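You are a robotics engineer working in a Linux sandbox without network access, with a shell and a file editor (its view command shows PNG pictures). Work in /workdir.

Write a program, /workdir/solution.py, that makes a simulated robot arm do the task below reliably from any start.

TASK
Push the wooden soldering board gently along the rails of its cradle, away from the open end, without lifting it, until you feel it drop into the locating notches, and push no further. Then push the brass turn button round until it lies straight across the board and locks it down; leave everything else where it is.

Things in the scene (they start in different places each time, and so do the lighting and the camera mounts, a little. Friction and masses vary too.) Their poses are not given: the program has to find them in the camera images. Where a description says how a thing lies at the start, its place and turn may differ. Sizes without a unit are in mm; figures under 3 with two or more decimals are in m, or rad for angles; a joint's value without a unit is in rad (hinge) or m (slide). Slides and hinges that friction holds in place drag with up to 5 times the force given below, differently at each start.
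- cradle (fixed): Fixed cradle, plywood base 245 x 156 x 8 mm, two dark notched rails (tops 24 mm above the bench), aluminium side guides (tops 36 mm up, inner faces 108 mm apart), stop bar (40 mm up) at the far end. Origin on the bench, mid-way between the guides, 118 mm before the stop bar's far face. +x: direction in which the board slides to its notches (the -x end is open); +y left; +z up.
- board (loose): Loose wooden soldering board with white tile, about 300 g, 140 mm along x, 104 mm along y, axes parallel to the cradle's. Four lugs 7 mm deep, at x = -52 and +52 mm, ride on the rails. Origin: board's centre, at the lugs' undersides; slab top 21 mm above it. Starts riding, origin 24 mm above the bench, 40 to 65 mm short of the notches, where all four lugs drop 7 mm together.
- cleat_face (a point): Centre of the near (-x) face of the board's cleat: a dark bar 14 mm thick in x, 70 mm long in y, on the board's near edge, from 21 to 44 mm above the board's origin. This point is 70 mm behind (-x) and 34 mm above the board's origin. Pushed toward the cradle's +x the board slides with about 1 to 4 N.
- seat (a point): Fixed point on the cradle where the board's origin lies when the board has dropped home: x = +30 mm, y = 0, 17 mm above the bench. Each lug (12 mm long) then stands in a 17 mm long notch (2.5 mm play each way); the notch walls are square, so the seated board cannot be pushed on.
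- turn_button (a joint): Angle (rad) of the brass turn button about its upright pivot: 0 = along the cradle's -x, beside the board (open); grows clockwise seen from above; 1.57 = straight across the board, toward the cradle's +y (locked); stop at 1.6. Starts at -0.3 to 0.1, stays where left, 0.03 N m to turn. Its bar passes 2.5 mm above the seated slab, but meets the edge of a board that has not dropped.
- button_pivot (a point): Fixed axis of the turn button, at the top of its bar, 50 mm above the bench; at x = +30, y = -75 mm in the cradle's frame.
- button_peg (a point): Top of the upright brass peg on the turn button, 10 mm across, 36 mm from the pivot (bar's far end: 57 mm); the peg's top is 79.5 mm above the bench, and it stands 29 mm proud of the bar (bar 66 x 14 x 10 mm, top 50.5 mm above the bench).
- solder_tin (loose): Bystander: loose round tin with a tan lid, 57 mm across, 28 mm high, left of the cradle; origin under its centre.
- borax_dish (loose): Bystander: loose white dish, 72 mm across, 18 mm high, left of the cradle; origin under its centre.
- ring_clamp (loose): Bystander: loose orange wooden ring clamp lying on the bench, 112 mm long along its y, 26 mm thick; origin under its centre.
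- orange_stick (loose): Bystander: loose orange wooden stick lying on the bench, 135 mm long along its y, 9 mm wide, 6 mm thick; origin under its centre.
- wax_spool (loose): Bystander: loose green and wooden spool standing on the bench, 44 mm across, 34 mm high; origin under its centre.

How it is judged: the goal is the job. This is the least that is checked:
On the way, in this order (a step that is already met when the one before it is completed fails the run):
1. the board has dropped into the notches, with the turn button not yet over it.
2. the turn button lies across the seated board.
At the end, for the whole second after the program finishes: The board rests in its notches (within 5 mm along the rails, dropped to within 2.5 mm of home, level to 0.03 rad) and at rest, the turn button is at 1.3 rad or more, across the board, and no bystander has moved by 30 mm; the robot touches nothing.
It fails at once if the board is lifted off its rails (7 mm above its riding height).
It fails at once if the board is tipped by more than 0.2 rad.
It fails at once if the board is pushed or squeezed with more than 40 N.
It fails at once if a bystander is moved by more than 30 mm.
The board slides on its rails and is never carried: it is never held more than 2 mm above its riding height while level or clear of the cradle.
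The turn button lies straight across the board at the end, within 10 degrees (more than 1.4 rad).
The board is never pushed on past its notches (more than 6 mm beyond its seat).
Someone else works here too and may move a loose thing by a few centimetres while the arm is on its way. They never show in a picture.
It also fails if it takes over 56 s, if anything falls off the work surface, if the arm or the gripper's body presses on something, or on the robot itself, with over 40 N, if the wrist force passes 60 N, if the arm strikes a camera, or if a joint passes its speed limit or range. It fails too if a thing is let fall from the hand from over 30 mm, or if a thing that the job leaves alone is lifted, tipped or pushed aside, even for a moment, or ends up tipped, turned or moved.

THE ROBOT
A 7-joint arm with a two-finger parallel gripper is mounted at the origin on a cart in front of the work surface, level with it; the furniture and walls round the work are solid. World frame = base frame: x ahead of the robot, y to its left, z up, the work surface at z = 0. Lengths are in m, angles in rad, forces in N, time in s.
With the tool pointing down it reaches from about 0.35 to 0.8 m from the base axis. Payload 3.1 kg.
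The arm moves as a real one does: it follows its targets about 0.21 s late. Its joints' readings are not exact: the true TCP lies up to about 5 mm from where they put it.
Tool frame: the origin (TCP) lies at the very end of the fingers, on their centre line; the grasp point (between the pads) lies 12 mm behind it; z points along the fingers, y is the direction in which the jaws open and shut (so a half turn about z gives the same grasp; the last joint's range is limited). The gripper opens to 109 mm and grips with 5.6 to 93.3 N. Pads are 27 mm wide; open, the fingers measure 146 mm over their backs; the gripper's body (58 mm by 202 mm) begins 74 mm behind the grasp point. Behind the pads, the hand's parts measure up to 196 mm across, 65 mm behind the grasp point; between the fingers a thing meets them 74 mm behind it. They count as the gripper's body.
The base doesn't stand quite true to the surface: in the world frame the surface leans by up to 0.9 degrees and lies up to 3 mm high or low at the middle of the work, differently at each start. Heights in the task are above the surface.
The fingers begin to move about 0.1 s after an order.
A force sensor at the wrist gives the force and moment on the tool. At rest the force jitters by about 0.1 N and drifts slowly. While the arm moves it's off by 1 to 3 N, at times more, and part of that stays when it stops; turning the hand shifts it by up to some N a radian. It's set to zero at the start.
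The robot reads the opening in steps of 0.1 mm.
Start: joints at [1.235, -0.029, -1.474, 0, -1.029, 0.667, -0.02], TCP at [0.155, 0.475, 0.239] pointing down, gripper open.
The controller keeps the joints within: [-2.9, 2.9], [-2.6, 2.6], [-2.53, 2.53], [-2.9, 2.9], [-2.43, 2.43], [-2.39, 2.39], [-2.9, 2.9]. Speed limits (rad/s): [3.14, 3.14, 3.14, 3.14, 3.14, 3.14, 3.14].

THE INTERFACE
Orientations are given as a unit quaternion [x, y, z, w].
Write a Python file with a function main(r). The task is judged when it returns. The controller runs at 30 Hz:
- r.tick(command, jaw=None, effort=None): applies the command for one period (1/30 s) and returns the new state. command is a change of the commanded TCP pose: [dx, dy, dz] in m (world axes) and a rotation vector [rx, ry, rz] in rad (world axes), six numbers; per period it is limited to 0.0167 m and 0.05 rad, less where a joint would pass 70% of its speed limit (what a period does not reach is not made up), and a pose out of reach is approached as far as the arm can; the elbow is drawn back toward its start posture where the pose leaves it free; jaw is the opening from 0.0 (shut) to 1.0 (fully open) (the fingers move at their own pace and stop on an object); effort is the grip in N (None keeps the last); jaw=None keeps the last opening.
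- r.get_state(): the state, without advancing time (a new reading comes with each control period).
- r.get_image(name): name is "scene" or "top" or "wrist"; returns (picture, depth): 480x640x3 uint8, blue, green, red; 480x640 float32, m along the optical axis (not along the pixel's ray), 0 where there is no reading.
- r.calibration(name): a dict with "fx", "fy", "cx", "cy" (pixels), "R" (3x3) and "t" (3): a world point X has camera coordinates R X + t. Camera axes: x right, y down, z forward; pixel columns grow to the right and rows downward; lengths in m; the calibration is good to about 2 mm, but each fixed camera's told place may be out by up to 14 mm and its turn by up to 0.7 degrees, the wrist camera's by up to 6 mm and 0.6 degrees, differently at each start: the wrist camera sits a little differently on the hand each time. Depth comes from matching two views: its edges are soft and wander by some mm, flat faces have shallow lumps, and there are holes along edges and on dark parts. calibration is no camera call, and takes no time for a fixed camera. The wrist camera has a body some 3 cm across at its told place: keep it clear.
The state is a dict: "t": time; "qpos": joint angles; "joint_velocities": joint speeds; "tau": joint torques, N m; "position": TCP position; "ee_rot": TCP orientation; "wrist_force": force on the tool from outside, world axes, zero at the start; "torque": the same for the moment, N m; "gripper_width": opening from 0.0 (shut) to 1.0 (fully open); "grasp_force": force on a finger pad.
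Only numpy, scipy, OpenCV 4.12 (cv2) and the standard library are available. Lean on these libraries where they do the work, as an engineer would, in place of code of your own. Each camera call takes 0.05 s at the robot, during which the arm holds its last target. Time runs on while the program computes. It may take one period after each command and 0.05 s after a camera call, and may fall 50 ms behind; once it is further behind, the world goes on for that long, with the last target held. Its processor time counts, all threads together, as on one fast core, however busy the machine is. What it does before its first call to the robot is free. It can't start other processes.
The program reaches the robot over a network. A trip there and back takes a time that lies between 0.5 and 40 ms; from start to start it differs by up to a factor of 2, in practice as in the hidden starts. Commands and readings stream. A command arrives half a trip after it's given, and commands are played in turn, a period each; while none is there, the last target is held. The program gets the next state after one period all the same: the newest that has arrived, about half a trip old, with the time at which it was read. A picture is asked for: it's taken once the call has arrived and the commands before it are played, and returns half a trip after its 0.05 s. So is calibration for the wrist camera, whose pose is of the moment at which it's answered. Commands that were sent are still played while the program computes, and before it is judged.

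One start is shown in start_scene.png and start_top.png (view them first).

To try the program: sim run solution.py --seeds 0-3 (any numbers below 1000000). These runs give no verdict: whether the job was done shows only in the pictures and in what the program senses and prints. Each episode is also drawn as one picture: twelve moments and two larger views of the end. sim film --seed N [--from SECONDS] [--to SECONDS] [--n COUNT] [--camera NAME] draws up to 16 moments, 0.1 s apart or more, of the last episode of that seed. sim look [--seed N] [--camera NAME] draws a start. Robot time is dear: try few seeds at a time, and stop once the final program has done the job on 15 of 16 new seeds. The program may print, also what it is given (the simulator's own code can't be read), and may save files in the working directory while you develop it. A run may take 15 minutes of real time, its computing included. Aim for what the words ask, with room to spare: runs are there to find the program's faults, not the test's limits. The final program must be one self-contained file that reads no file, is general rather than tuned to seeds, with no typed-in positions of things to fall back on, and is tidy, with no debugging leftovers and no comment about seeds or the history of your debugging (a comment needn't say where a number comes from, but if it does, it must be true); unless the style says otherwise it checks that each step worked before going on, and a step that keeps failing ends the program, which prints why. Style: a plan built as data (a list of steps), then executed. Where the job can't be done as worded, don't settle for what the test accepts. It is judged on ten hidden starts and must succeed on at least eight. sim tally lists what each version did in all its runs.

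View /workdir/start_scene.png

View /workdir/start_top.png

```bash
cd /workdir; ls -la; sim --help; sim run --help; sim look --help; sim film --help; nproc; python3 -V
```

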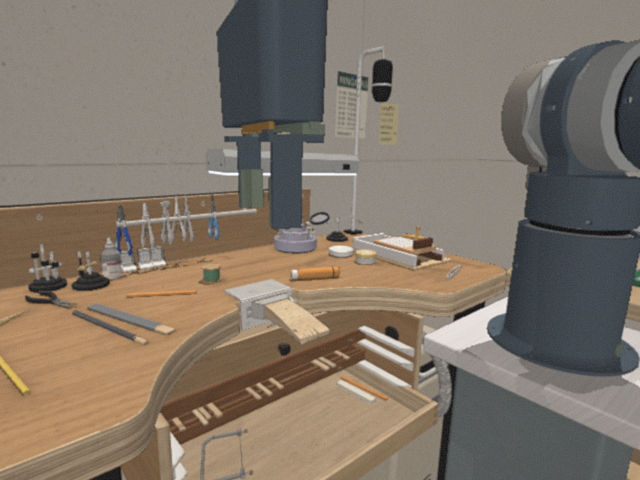

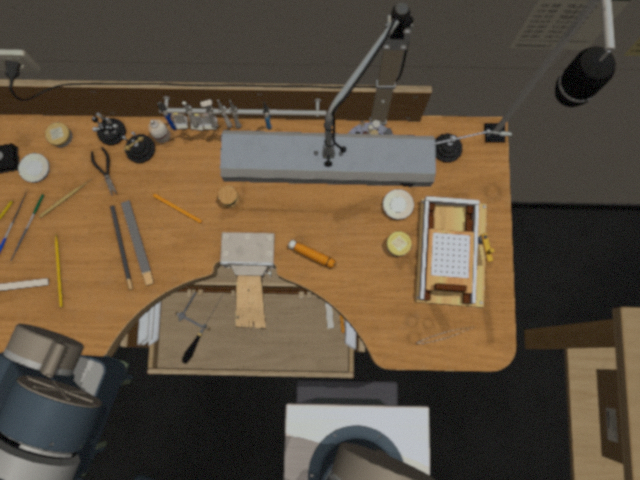

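```text
total 972
drwxr-xr-x  3 agent agent   4096 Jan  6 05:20 .
drwxr-xr-x 23 root  root    4096 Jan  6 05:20 ..
drwxr-xr-x  2 agent agent   4096 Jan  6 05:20 pics
-rw-r--r--  1 agent agent 500744 Jan  1  1970 start_scene.png
-rw-r--r--  1 agent agent 475179 Jan  1  1970 start_top.png
usage: sim [-h] {run,look,film,tally} ...

positional arguments:
  {run,look,film,tally}

options:
  -h, --help            show this help message and exit
usage: sim run [-h] [--seeds SEEDS] [--film] program

positional arguments:
  program

options:
  -h, --help     show this help message and exit
  --seeds SEEDS
  --film
usage: sim look [-h] [--seed SEED] [--camera CAMERA]

options:
  -h, --help       show this help message and exit
  --seed SEED
  --camera CAMERA
usage: sim film [-h] [--seed SEED] [--from START] [--to STOP] [--n N]
                [--camera CAMERA]

options:
  -h, --help       show this help message and exit
  --seed SEED
  --from START
  --to STOP
  --n N
  --camera CAMERA
4
Python 3.13.15
```

```bash
cd /workdir; for s in 1 2 3 4; do sim look --seed $s --camera top; done; sim look --seed 1 --camera wrist; ls pics; python3 -c "import matplotlib; print('mpl')"; python3 -c "import scipy,cv2; print(scipy.__version__)"
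```

```text
picture: /workdir/pics/look_1.png
picture: /workdir/pics/look_2.png
picture: /workdir/pics/look_3.png
picture: /workdir/pics/look_4.png
picture: /workdir/pics/look_5.png
look_1.png
look_2.png
look_3.png
look_4.png
look_5.png
1.16.1
Traceback (most recent call last):
  File "<string>", line 1, in <module>
    import matplotlib; print('mpl')
    ^^^^^^^^^^^^^^^^^
ModuleNotFoundError: No module named 'matplotlib'
```

```bash
cd /workdir; python3 -c "
import cv2,numpy as np
a=[cv2.imread(f'pics/look_{i}.png') for i in range(1,5)]
print([x.shape for x in a])
cv2.imwrite('m.png',np.vstack([np.hstack(a[:2]),np.hstack(a[2:])]))"
```

View /workdir/m.png

View /workdir/pics/look_5.png

```text
[(480, 640, 3), (480, 640, 3), (480, 640, 3), (480, 640, 3)]
```

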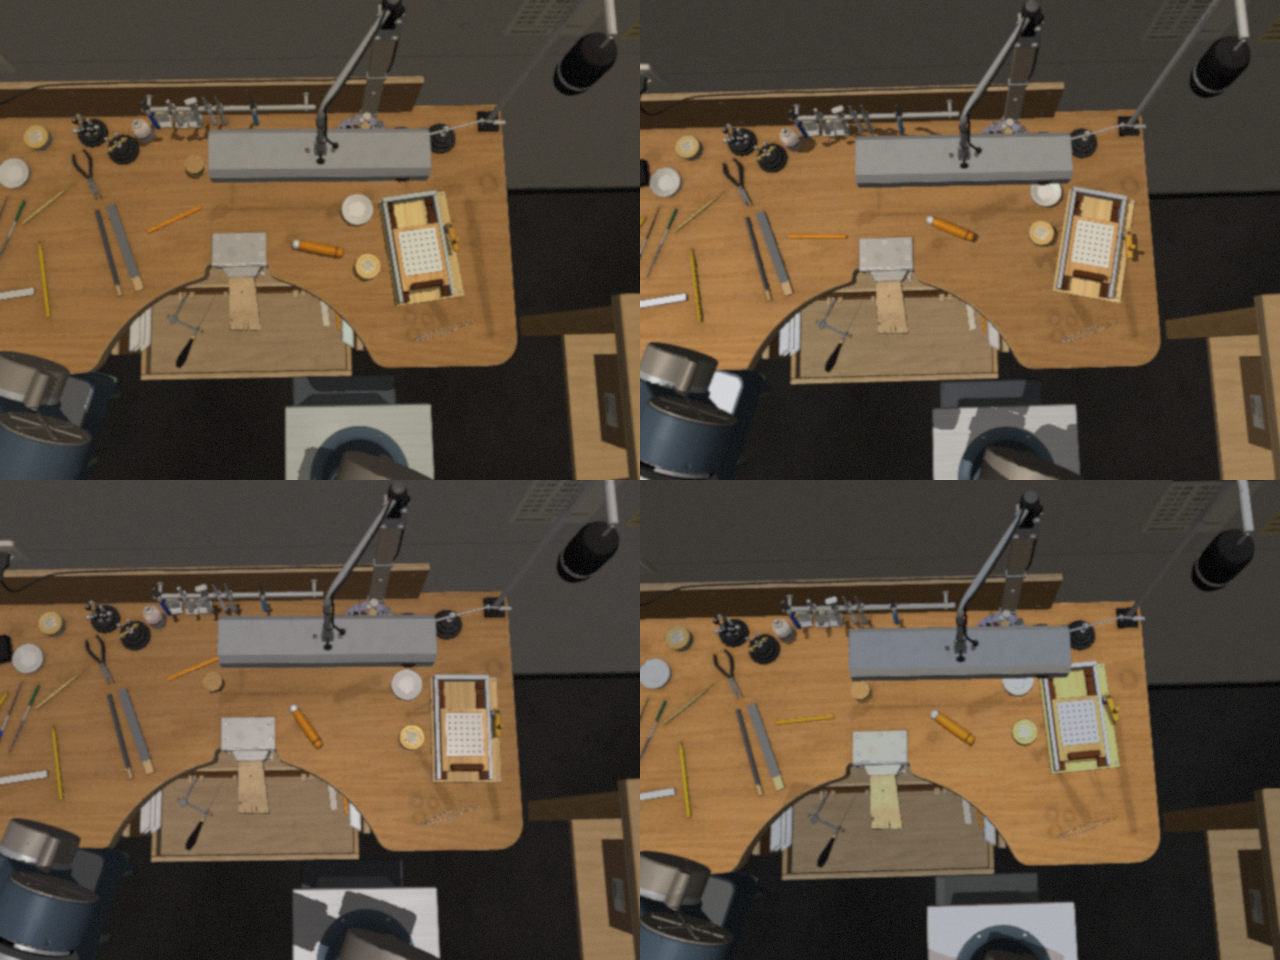

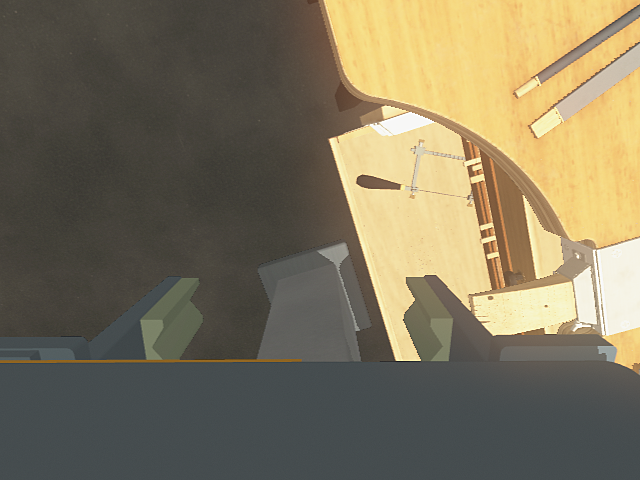

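```bash
cd /workdir; mkdir -p data; cat > probe0.py <<'E'
import numpy as np, pickle, time
def main(r):
    s=r.get_state(); print(s)
    d={'s':s}
    for n in ('scene','top','wrist'):
        d[n]=(r.get_image(n),r.calibration(n)); print(n,d[n][1])
    pickle.dump(d,open('data/p0_%d.pkl'%(time.time()*1000),'wb'))
E
sim run probe0.py --seeds 1; ls data
```

```text
seed 1: ran (1.47 s)
  peaks (forces smoothed over 0.04 s; joint_speed as a share of its limit): {'wrist_N': 0.06, 'joint_speed': 0.0}
  printed:
    {'t': 0.0, 'qpos': array([ 1.23510402, -0.02184445, -1.47457138,  0.00149979, -1.03184982,
            0.66736004, -0.02000453]), 'joint_velocities': array([-0.00162439, -0.00014696,  0.00340279,  0.00221404,  0.00042303,
            0.00089384,  0.00118328]), 'tau': array([ -0.68400614, -48.60080046,  53.12806699,  -2.75560159,
             3.99781324,  -0.13231903,   0.06126991]), 'position': array([0.15379146, 0.47335179, 0.23454022]), 'ee_rot': array([-0.58723339,  0.80940079, -0.00234147, -0.00467134]), 'wrist_force': array([0., 0., 0.]), 'torque': array([ 0.00290812, -0.00665365,  0.00196855]), 'grasp_force': 0.0, 'gripper_width': 0.9998628634119583}
    scene {'fx': 407.07731794308813, 'fy': 407.07731794308813, 'cx': 316.6905474928651, 'cy': 240.64373726514475, 'R': array([[-6.42640207e-01, -7.66168044e-01,  3.02602227e-04],
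           [-1.82150439e-01,  1.52399010e-01, -9.71388573e-01],
           [ 7.44200767e-01, -6.24308473e-01, -2.37495577e-01]]), 't': array([0.42533357, 0.1463818 , 0.66320798])}
    top {'fx': 603.8510882881089, 'fy': 603.8510882881089, 'cx': 324.1012139505304, 'cy': 237.36426969071923, 'R': array([[-1.87886459e-02, -9.99823308e-01, -5.82731531e-04],
           [-9.88332729e-01,  1.86608182e-02, -1.51162798e-01],
           [ 1.51146963e-01, -2.26421164e-03, -9.88508710e-01]]), 't': array([0.09358373, 0.50582878, 1.30048241])}
    wrist {'fx': 356.17430139374255, 'fy': 356.17430139374255, 'cx': 322.17966270356396, 'cy': 237.45893628092915, 'R': array([[ 0.95071367, -0.31006385, -0.00198257],
           [-0.29658148, -0.91120241,  0.28591886],
           [-0.09045963, -0.27123897, -0.95825178]]), 't': array([-0.0065673 ,  0.43875906,  0.55885813])}
1 run
p0_1799212901885.pkl
```

```bash
cd /workdir; cat > u.py <<'E'
import numpy as np,cv2,pickle,glob
from scipy.spatial.transform import Rotation as Ro
np.set_printoptions(precision=4,suppress=True,linewidth=160)
def cloud(dep,c):
    v,u=np.mgrid[:480,:640]
    P=np.stack([(u-c['cx'])/c['fx']*dep,(v-c['cy'])/c['fy']*dep,dep],-1)
    return (P-c['t'])@c['R']
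def cm(z,lo,hi,ok):
    im=cv2.applyColorMap(np.clip((z-lo)/(hi-lo)*255,0,255).astype(np.uint8),cv2.COLORMAP_TURBO); im[~ok]=0; return im
E
python3 -c "
from u import *
d=pickle.load(open(glob.glob('data/p0*')[0],'rb'))
s=d['s'];R=Ro.from_quat(s['ee_rot']).as_matrix();print(R)
for n in ('scene','top','wrist'):
  c=d[n][1];print(n,-c['R'].T@c['t'])
print(R.T@(-c['R'].T@c['t']-s['position']),R.T@c['R'].T)
(im,dep),c=d['top'];P=cloud(dep,c)
a=np.hstack([im,cm(P[...,2],-.02,.5,dep>0)])
b=np.hstack([im[160:340,320:560],cm(P[...,2],-.02,.08,dep>0)[160:340,320:560]]);b=cv2.resize(b,(1280,480),interpolation=0)
(im,dep),c=d['wrist'];Q=(cloud(dep,c)-s['position'])@R
e=np.hstack([im,cm(Q[...,2],-.12,.05,dep>0)])
cv2.imwrite('m.png',np.vstack([a,b,e]))
print(P[165,230:430:20],P[135,230:430:20],P[250,415],P[60,590])
"
```

View /workdir/m.png

```text
[[-0.3103 -0.9506 -0.0048]
 [-0.9506  0.3103 -0.0093]
 [ 0.0103  0.0017 -0.9999]]
scene [-0.1936  0.7176  0.2996]
top [0.3051 0.0871 1.3621]
wrist [0.1869 0.5493 0.4101]
[-0.0807 -0.0076 -0.1764] [[-0.0003  0.9612  0.276 ]
 [-1.     -0.0003  0.0002]
 [ 0.0003 -0.276   0.9612]]
[[ 0.6054  0.2538  0.2929]
 [ 0.6055  0.2177  0.2899]
 [ 0.6054  0.1813  0.2879]
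 [ 0.6045  0.1446  0.2886]
 [ 0.6045  0.108   0.2863]
 [ 0.6033  0.0713  0.288 ]
 [ 0.6034  0.0345  0.2852]
 [ 0.6026 -0.0022  0.2855]
 [ 0.603  -0.0394  0.2817]
 [ 0.6033 -0.0768  0.2778]] [[ 0.6648  0.2552  0.2854]
 [ 0.6622  0.2175  0.2911]
 [ 0.6619  0.1808  0.2897]
 [ 0.6626  0.1441  0.2857]
 [ 0.6631  0.1072  0.2819]
 [ 0.6588  0.0702  0.2929]
 [ 0.6608  0.033   0.2846]
 [ 0.6603 -0.0041  0.2842]
 [ 0.6619 -0.042   0.2769]
 [ 0.6607 -0.0791  0.2785]] [ 0.4742 -0.1148  0.0483] [ 0.6735 -0.2939  0.559 ]
```

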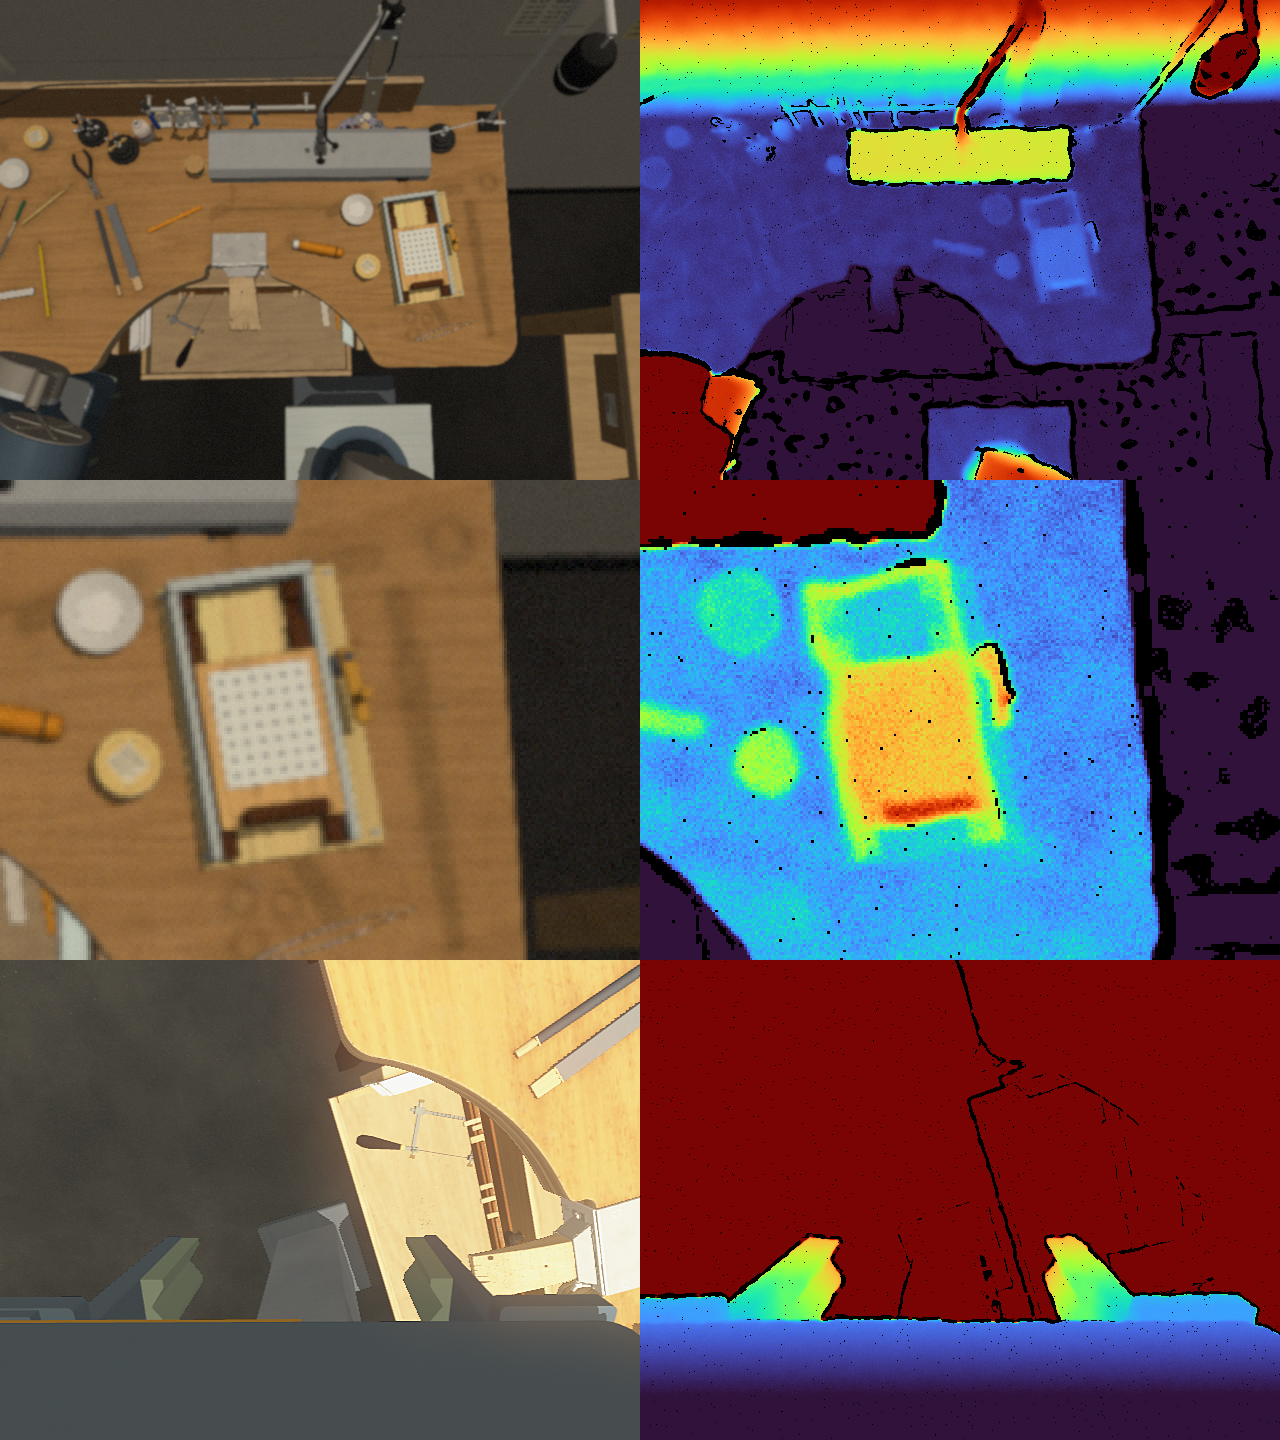

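```bash
cd /workdir; cat > probe1.py <<'E'
import numpy as np, pickle, time
from scipy.spatial.transform import Rotation as Ro
def down(h): return Ro.from_euler('z',h)*Ro.from_euler('y',np.pi)
def main(r):
    s=r.get_state(); P=s['position'].copy(); R=Ro.from_quat(s['ee_rot']); log=[]; shots=[]
    def go(p,h,T,jaw=0):
        nonlocal P,R
        n=int(T*30); p=np.array(p); a0,a1=np.arctan2(P[1],P[0]),np.arctan2(p[1],p[0]); r0,r1=np.hypot(*P[:2]),np.hypot(*p[:2]); z0=P[2]
        rv=(down(h)*R.inv()).as_rotvec(); w0=0
        for i in range(1,n+1):
            w=(1-np.cos(np.pi*i/n))/2; a=a0+(a1-a0)*w; rr=r0+(r1-r0)*w
            q=np.array([rr*np.cos(a),rr*np.sin(a),z0+(p[2]-z0)*w])
            log.append((q,r.tick(np.r_[q-P,rv*(w-w0)],jaw=jaw,effort=30))); P=q; w0=w
        R=down(h)
        for i in range(24): log.append((P,r.tick(np.zeros(6))))
        s=r.get_state(); print(s['t'],p,s['position'],(Ro.from_quat(s['ee_rot'])*R.inv()).as_rotvec(),s['qpos'],s['wrist_force'])
        shots.append({'s':s,**{n:(r.get_image(n),r.calibration(n)) for n in('wrist','scene','top')}})
    go([.40,-.11,.18],.18,3.5)
    go([.40,-.13,.11],.18,1)
    go([.43,-.18,.12],-1.39,2.5)
    pickle.dump((log,shots),open('data/p1.pkl','wb'))
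E
sim run probe1.py --seeds 1
python3 -c "
from u import *
log,sh=pickle.load(open('data/p1.pkl','rb'))
rows=[]
for d in sh:
  (im,dep),c=d['wrist'];P=cloud(dep,c)
  rows.append(np.hstack([im,cm(P[...,2],-.01,.09,dep>0),d['scene'][0][0]]))
cv2.imwrite('m.png',np.vstack(rows))"
```

View /workdir/m.png

```text
seed 1: ran (11.22 s)
  peaks (forces smoothed over 0.04 s; joint_speed as a share of its limit): {'wrist_N': 0.72, 'joint_speed': 0.3}
  printed:
    4.3 [ 0.4  -0.11  0.18] [ 0.40154158 -0.10799656  0.18396834] [ 0.00021048 -0.01050017 -0.00013001] [-0.29059184 -0.27855263 -1.79702789  0.00321232 -1.11690657  0.49621072
     -0.47030988] [-1.56044015  0.4969692  -0.23100824]
    6.275 [ 0.4  -0.13  0.11] [ 0.40157828 -0.12809227  0.1140537 ] [ 7.87924465e-05 -1.06470381e-02 -2.36383199e-04] [-0.33666152 -0.21339855 -1.89336512  0.0036159  -1.04712883  0.40447425
     -0.51683712] [-1.87101211  0.07850335  0.25224562]
    9.75 [ 0.43 -0.18  0.12] [ 0.43156671 -0.1780693   0.12399611] [-0.01046916 -0.00036639 -0.0002781 ] [-0.40290018 -0.0751306  -1.75357268 -0.00954771 -0.99118472  0.46753023
      0.98842477] [-2.16616395  2.19801444  0.27072421]
seed 1 drawn, picture: /workdir/pics/film_2_1.png
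1 run
```

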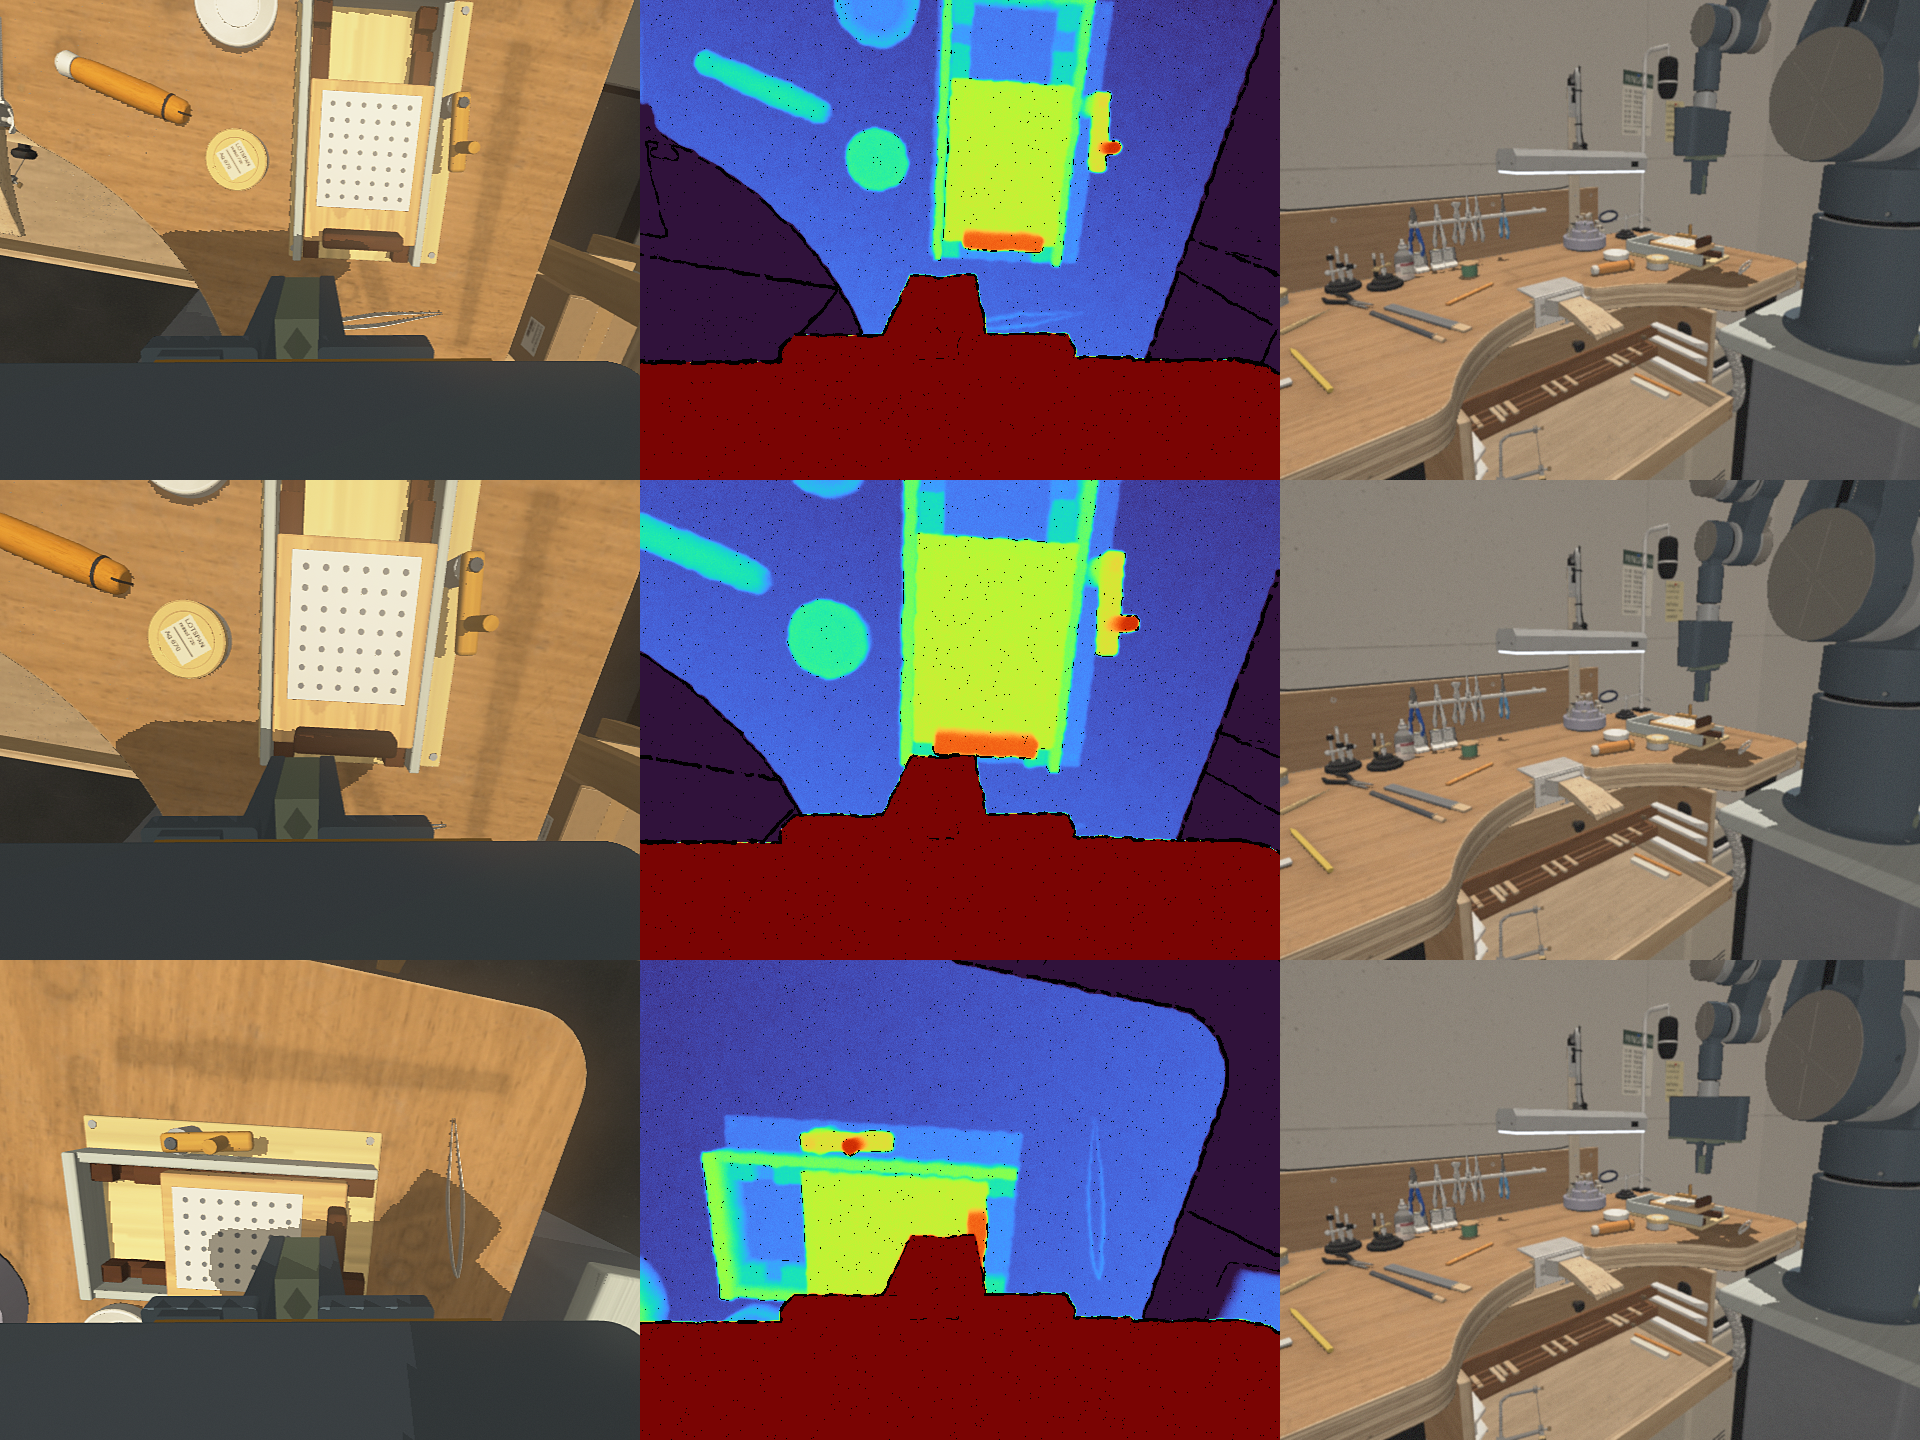

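```bash
cd /workdir; cat > a1.py <<'E'
from u import *
log,sh=pickle.load(open('data/p1.pkl','rb'))
for q,s in log[:300:6]: print(round(s['t'],2),(s['position']-q)*1000,s['wrist_force'],Ro.from_quat(s['ee_rot']).as_matrix()[:,2])
for d in sh:
  (im,dep),c=d['wrist'];s=d['s'];R=Ro.from_quat(s['ee_rot']).as_matrix()
  Q=((cloud(dep,c)-s['position'])@R)[dep>0]*1000
  print('cam',R.T@(-c['R'].T@c['t']-s['position']))
  for z in range(-70,10,5):
    m=(Q[:,2]>z)&(Q[:,2]<z+5)&(abs(Q[:,1])<40)&(abs(Q[:,0])<30)
    if m.sum()>10: print(z,m.sum(),np.percentile(Q[m,0],[5,50,95]),np.percentile(Q[m,1],[1,99]))
(im,dep),c=sh[0]['scene'];P=cloud(dep,c)
m=(dep>0)&(P[...,0]>.54)&(P[...,0]<.68)&(P[...,2]>.15)&(P[...,2]<.31)&(P[...,1]>-.15)&(P[...,1]<.3)
print(np.percentile(P[m],[1,5,50,95,99],axis=0))
cv2.imwrite('m.png',np.hstack([cv2.resize(sh[1]['wrist'][0][0][30:380,200:520],None,fx=2.5,fy=2.5,interpolation=2),cv2.resize(sh[2]['scene'][0][0][0:350,280:600],None,fx=2.5,fy=2.5,interpolation=2)]))
E
python3 a1.py; for s in 5 6 7 8 9 10 11 12; do sim look --seed $s --camera top; done
```

View /workdir/m.png

```text
0.03 [-0.1719  0.0721  0.0136] [-0.0526 -0.0545  0.1223] [-0.0048 -0.0093 -0.9999]
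0.23 [-7.2305  3.3488  0.7326] [-0.1287  0.1559 -0.5678] [-0.0049 -0.0089 -0.9999]
0.43 [-16.0992  10.3969   4.9788] [-0.4591  0.5136  0.369 ] [-0.0014 -0.0013 -1.    ]
0.63 [-24.5829  17.2071   6.1136] [-0.9796  0.8679 -1.0495] [ 0.0003  0.0011 -1.    ]
0.83 [-31.7927  24.4549   6.9676] [-1.4853  0.2315  0.1417] [ 0.0008  0.001  -1.    ]
1.03 [-36.3313  33.0669   7.7192] [-1.4253 -0.565   1.6966] [ 0.0016  0.0015 -1.    ]
1.23 [-37.5022  41.9958   8.3748] [-0.7966  1.157   0.0303] [ 0.0026  0.0019 -1.    ]
1.43 [-35.181   50.3623   8.8963] [ 2.8243  2.2755 -2.0336] [ 0.0037  0.0022 -1.    ]
1.63 [-29.7448  57.1126   9.2916] [-1.4945  1.6612 -1.4775] [ 0.005   0.0024 -1.    ]
1.83 [-22.0158  61.3296   9.5304] [-0.0945  1.1273  2.9512] [ 0.0064  0.0024 -1.    ]
2.03 [-13.1476  62.344    9.6105] [-0.7307  1.0384 -0.075 ] [ 0.0079  0.002  -1.    ]
2.23 [-4.4617 60.0458  9.5   ] [ 2.4379  0.7703 -1.1247] [ 0.0092  0.0013 -1.    ]
2.43 [ 2.8885 54.7619  9.2435] [-1.6003 -2.0266 -0.1274] [ 0.0103  0.0002 -0.9999]
2.63 [ 8.0615 47.2015  8.8515] [-0.4356  0.0663  0.8289] [ 0.0112 -0.001  -0.9999]
2.83 [10.6587 38.4219  8.2768] [-0.7639 -0.5551  0.7131] [ 0.0117 -0.0017 -0.9999]
3.03 [10.8254 28.8815  7.6024] [-0.6485 -0.9206 -0.4141] [ 0.0122 -0.0023 -0.9999]
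3.23 [ 8.9281 19.102   6.8146] [-0.7707 -0.0041 -1.3819] [ 0.0124 -0.0026 -0.9999]
3.43 [ 5.5111 10.7105  5.3718] [-0.9943 -0.3414  0.4966] [ 0.0113 -0.001  -0.9999]
3.63 [2.4402 3.8604 4.297 ] [-1.1555 -0.2099 -0.8098] [ 0.0107 -0.0002 -0.9999]
3.83 [1.8153 2.54   4.0537] [-1.4944  0.5191 -0.6247] [ 0.0106  0.0001 -0.9999]
4.03 [1.621  2.2099 3.9815] [-1.5688  0.4872 -0.3449] [ 0.0105  0.0002 -0.9999]
4.23 [1.5428 2.035  3.9694] [-1.4458  0.2817 -0.3364] [ 0.0105  0.0002 -0.9999]
4.61 [1.4851 2.7916 6.9709] [-1.5089  0.418  -0.2455] [ 0.0105  0.0002 -0.9999]
4.81 [ 1.6041  5.6474 18.0858] [-1.293   0.4115  1.1005] [ 0.012  -0.0003 -0.9999]
5.01 [ 1.4542  7.6547 24.3438] [-1.9512 -0.059   0.9109] [ 0.0107  0.     -0.9999]
5.21 [ 1.2764  7.6364 23.5514] [-1.1158  0.4387 -0.2192] [ 0.0095  0.0005 -1.    ]
5.41 [ 1.1254  5.4843 15.642 ] [-2.0591 -0.5187 -1.1839] [ 0.009   0.0007 -1.    ]
5.61 [1.1046 2.7995 6.3615] [-1.8485  0.38   -0.5696] [ 0.0092  0.0006 -1.    ]
5.81 [1.9179 1.9761 4.8601] [-1.6628 -0.2033  0.0916] [ 0.0114 -0.0001 -0.9999]
6.01 [1.7481 1.9269 4.3374] [-1.9082  0.022   0.2577] [ 0.011  -0.     -0.9999]
6.21 [1.6036 1.913  4.0872] [-1.8197  0.0938  0.1942] [ 0.0107  0.0001 -0.9999]
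6.58 [1.3266 2.2253 3.9156] [-1.921   0.0861  0.1958] [ 0.0106  0.0001 -0.9999]
6.78 [0.153  3.6669 3.1077] [-2.0483  0.3833 -0.0354] [ 0.0102  0.0003 -0.9999]
6.98 [-0.3774  5.1732  2.9189] [-1.6113 -0.005   0.1814] [ 0.011  -0.     -0.9999]
7.18 [-1.0846  6.9048  2.6184] [-2.6814  0.7917 -0.859 ] [ 0.011  -0.0001 -0.9999]
7.38 [-1.6731  8.0121  2.3646] [-2.831  -0.1192  0.075 ] [ 0.0107 -0.0014 -0.9999]
7.58 [-2.0869  8.7884  2.1543] [-2.5626  0.6665 -0.0149] [ 0.0098 -0.0029 -0.9999]
7.78 [-2.2197  9.192   2.0041] [-2.6412 -0.5238  0.9924] [ 0.0087 -0.0045 -1.    ]
7.98 [-2.1214  9.1861  1.9391] [-2.7356  1.1976  1.1998] [ 0.0071 -0.0059 -1.    ]
8.18 [-1.7742  8.7565  1.9382] [-2.4968  1.2489 -0.5267] [ 0.0054 -0.007  -1.    ]
8.38 [-1.2654  7.9551  2.0022] [-2.7094  1.5254  1.0732] [ 0.0036 -0.0077 -1.    ]
8.58 [-0.5927  6.7607  2.161 ] [-2.1648  2.5575 -0.5222] [ 0.0021 -0.0081 -1.    ]
8.78 [0.1884 5.2961 2.3753] [-1.6938  2.061  -0.3811] [ 0.0008 -0.0083 -1.    ]
8.98 [0.8713 3.576  2.6873] [-2.3587  1.9493 -0.3971] [-0.0002 -0.0085 -1.    ]
9.18 [1.4321 2.3511 3.6227] [-2.0028  1.9165  0.2303] [ 0.0002 -0.0098 -1.    ]
9.38 [1.4809 2.096  3.8683] [-2.4969  2.1322  0.0365] [ 0.0002 -0.0102 -0.9999]
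9.58 [1.546  1.981  3.9746] [-2.2499  2.2523  0.1095] [ 0.0003 -0.0104 -0.9999]
cam [-0.0807 -0.0077 -0.1764]
-70 148 [-15.0612 -10.1219  -4.5764] [-38.8482  34.9834]
-65 193 [-12.3609  -9.9389  -1.5451] [-32.4536  31.1954]
-60 391 [-10.7794 -10.083    0.0681] [-26.9857  29.8111]
-55 416 [-10.7852  -9.925    4.2669] [-15.8934  23.4738]
-50 1560 [-10.3764  -5.2626   7.282 ] [-14.8249  19.4959]
-45 695 [-10.5213  -9.2934   9.016 ] [-15.5287  20.6827]
-40 550 [-10.5216  -9.3485  10.7636] [-15.2928  21.0654]
-35 467 [-10.5111  -9.1662  11.0605] [-14.1772  20.9246]
-30 431 [-10.2847  -9.2646  11.3141] [-13.8084  19.6331]
-25 334 [-10.2974  -9.5496  -8.5238] [-13.6248  20.633 ]
-20 308 [-10.6915  -9.5649  -8.59  ] [-14.3148  19.2912]
-15 259 [-10.6423  -9.487   -8.5176] [-14.2911  20.8341]
-10 208 [-10.6023  -9.5661  -8.4733] [-13.1614  19.5464]
-5 65 [-9.866  -8.3195  1.5189] [-17.5071  24.2775]
0 44 [-7.8703 -6.5898  0.6221] [-14.927   22.9444]
5 22 [-6.4539 -5.2544  1.0753] [-14.0366  26.0012]
cam [-0.0807 -0.0076 -0.1763]
-70 142 [-15.4295 -11.2683  -5.029 ] [-32.7327  38.938 ]
-65 187 [-12.4371 -10.3416  -2.1911] [-35.2466  23.2152]
-60 392 [-10.7985 -10.0713   0.4295] [-33.6111  20.5671]
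-55 398 [-10.8494  -9.9245   4.1069] [-15.6612  21.0358]
-50 1554 [-10.3921  -5.368    7.1262] [-14.7053  19.6031]
-45 677 [-10.6584  -9.3684   9.3919] [-14.9806  20.8211]
-40 557 [-10.5611  -9.3277  11.1783] [-14.7716  21.9419]
-35 464 [-10.403   -9.1279  10.9372] [-13.9136  22.1019]
-30 417 [-10.3386  -9.1339  11.0685] [-14.2966  22.2477]
-25 359 [-10.575   -9.3591  -7.801 ] [-15.5073  21.0921]
-20 317 [-10.9097  -9.4152  -8.3331] [-33.1749  20.3667]
-15 281 [-10.8636  -9.5488  -8.4772] [-15.0622  22.1615]
-10 201 [-10.6856  -9.3996  -8.034 ] [-14.6756  22.1268]
-5 69 [-9.6161 -8.3827  1.6167] [-15.6613  26.3541]
0 24 [-7.6447 -6.5727  6.5363] [-17.5059  26.224 ]
5 12 [-5.9845 -4.9303 -4.0075] [-10.2175  17.6459]
cam [-0.0807 -0.0076 -0.1764]
-70 178 [-15.6912 -10.5996  -4.8475] [-38.0154  35.4332]
-65 187 [-12.7366 -10.6413  -3.0489] [-28.0554  30.8131]
-60 361 [-10.8006 -10.113    0.4497] [-15.0422  20.6205]
-55 411 [-10.758   -9.8643   4.0007] [-14.9003  21.0411]
-50 1529 [-10.4048  -5.5083   7.1237] [-14.4342  19.586 ]
-45 710 [-10.5968  -9.4427   9.2435] [-15.3955  20.4454]
-40 562 [-10.5594  -9.5337  10.9888] [-14.5958  33.6267]
-35 466 [-10.3947  -9.3344  11.4085] [-14.1674  20.6928]
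-30 396 [-10.2343  -9.2818  11.3537] [-14.4409  21.8447]
-25 344 [-10.328   -9.3523  -8.0862] [-14.3879  20.445 ]
-20 321 [-10.4084  -9.3789  -8.3711] [-17.5054  20.9826]
-15 285 [-10.5514  -9.4643  -8.1684] [-14.1409  22.2293]
-10 218 [-10.4083  -9.3623  -8.3847] [-14.2336  18.4344]
-5 68 [-9.7762 -8.4228  1.3913] [-16.5552  22.5646]
0 40 [-8.2007 -6.8724  4.7575] [-16.6781  26.1575]
5 21 [-5.8122 -4.3645  1.3859] [-16.2225  20.7644]
[[ 0.5983 -0.12    0.2242]
 [ 0.5999 -0.0884  0.229 ]
 [ 0.6052  0.136   0.2541]
 [ 0.6547  0.2786  0.2804]
 [ 0.6735  0.2796  0.2948]]
picture: /workdir/pics/look_6.png
picture: /workdir/pics/look_7.png
picture: /workdir/pics/look_8.png
picture: /workdir/pics/look_9.png
picture: /workdir/pics/look_10.png
picture: /workdir/pics/look_11.png
picture: /workdir/pics/look_12.png
picture: /workdir/pics/look_13.png
```

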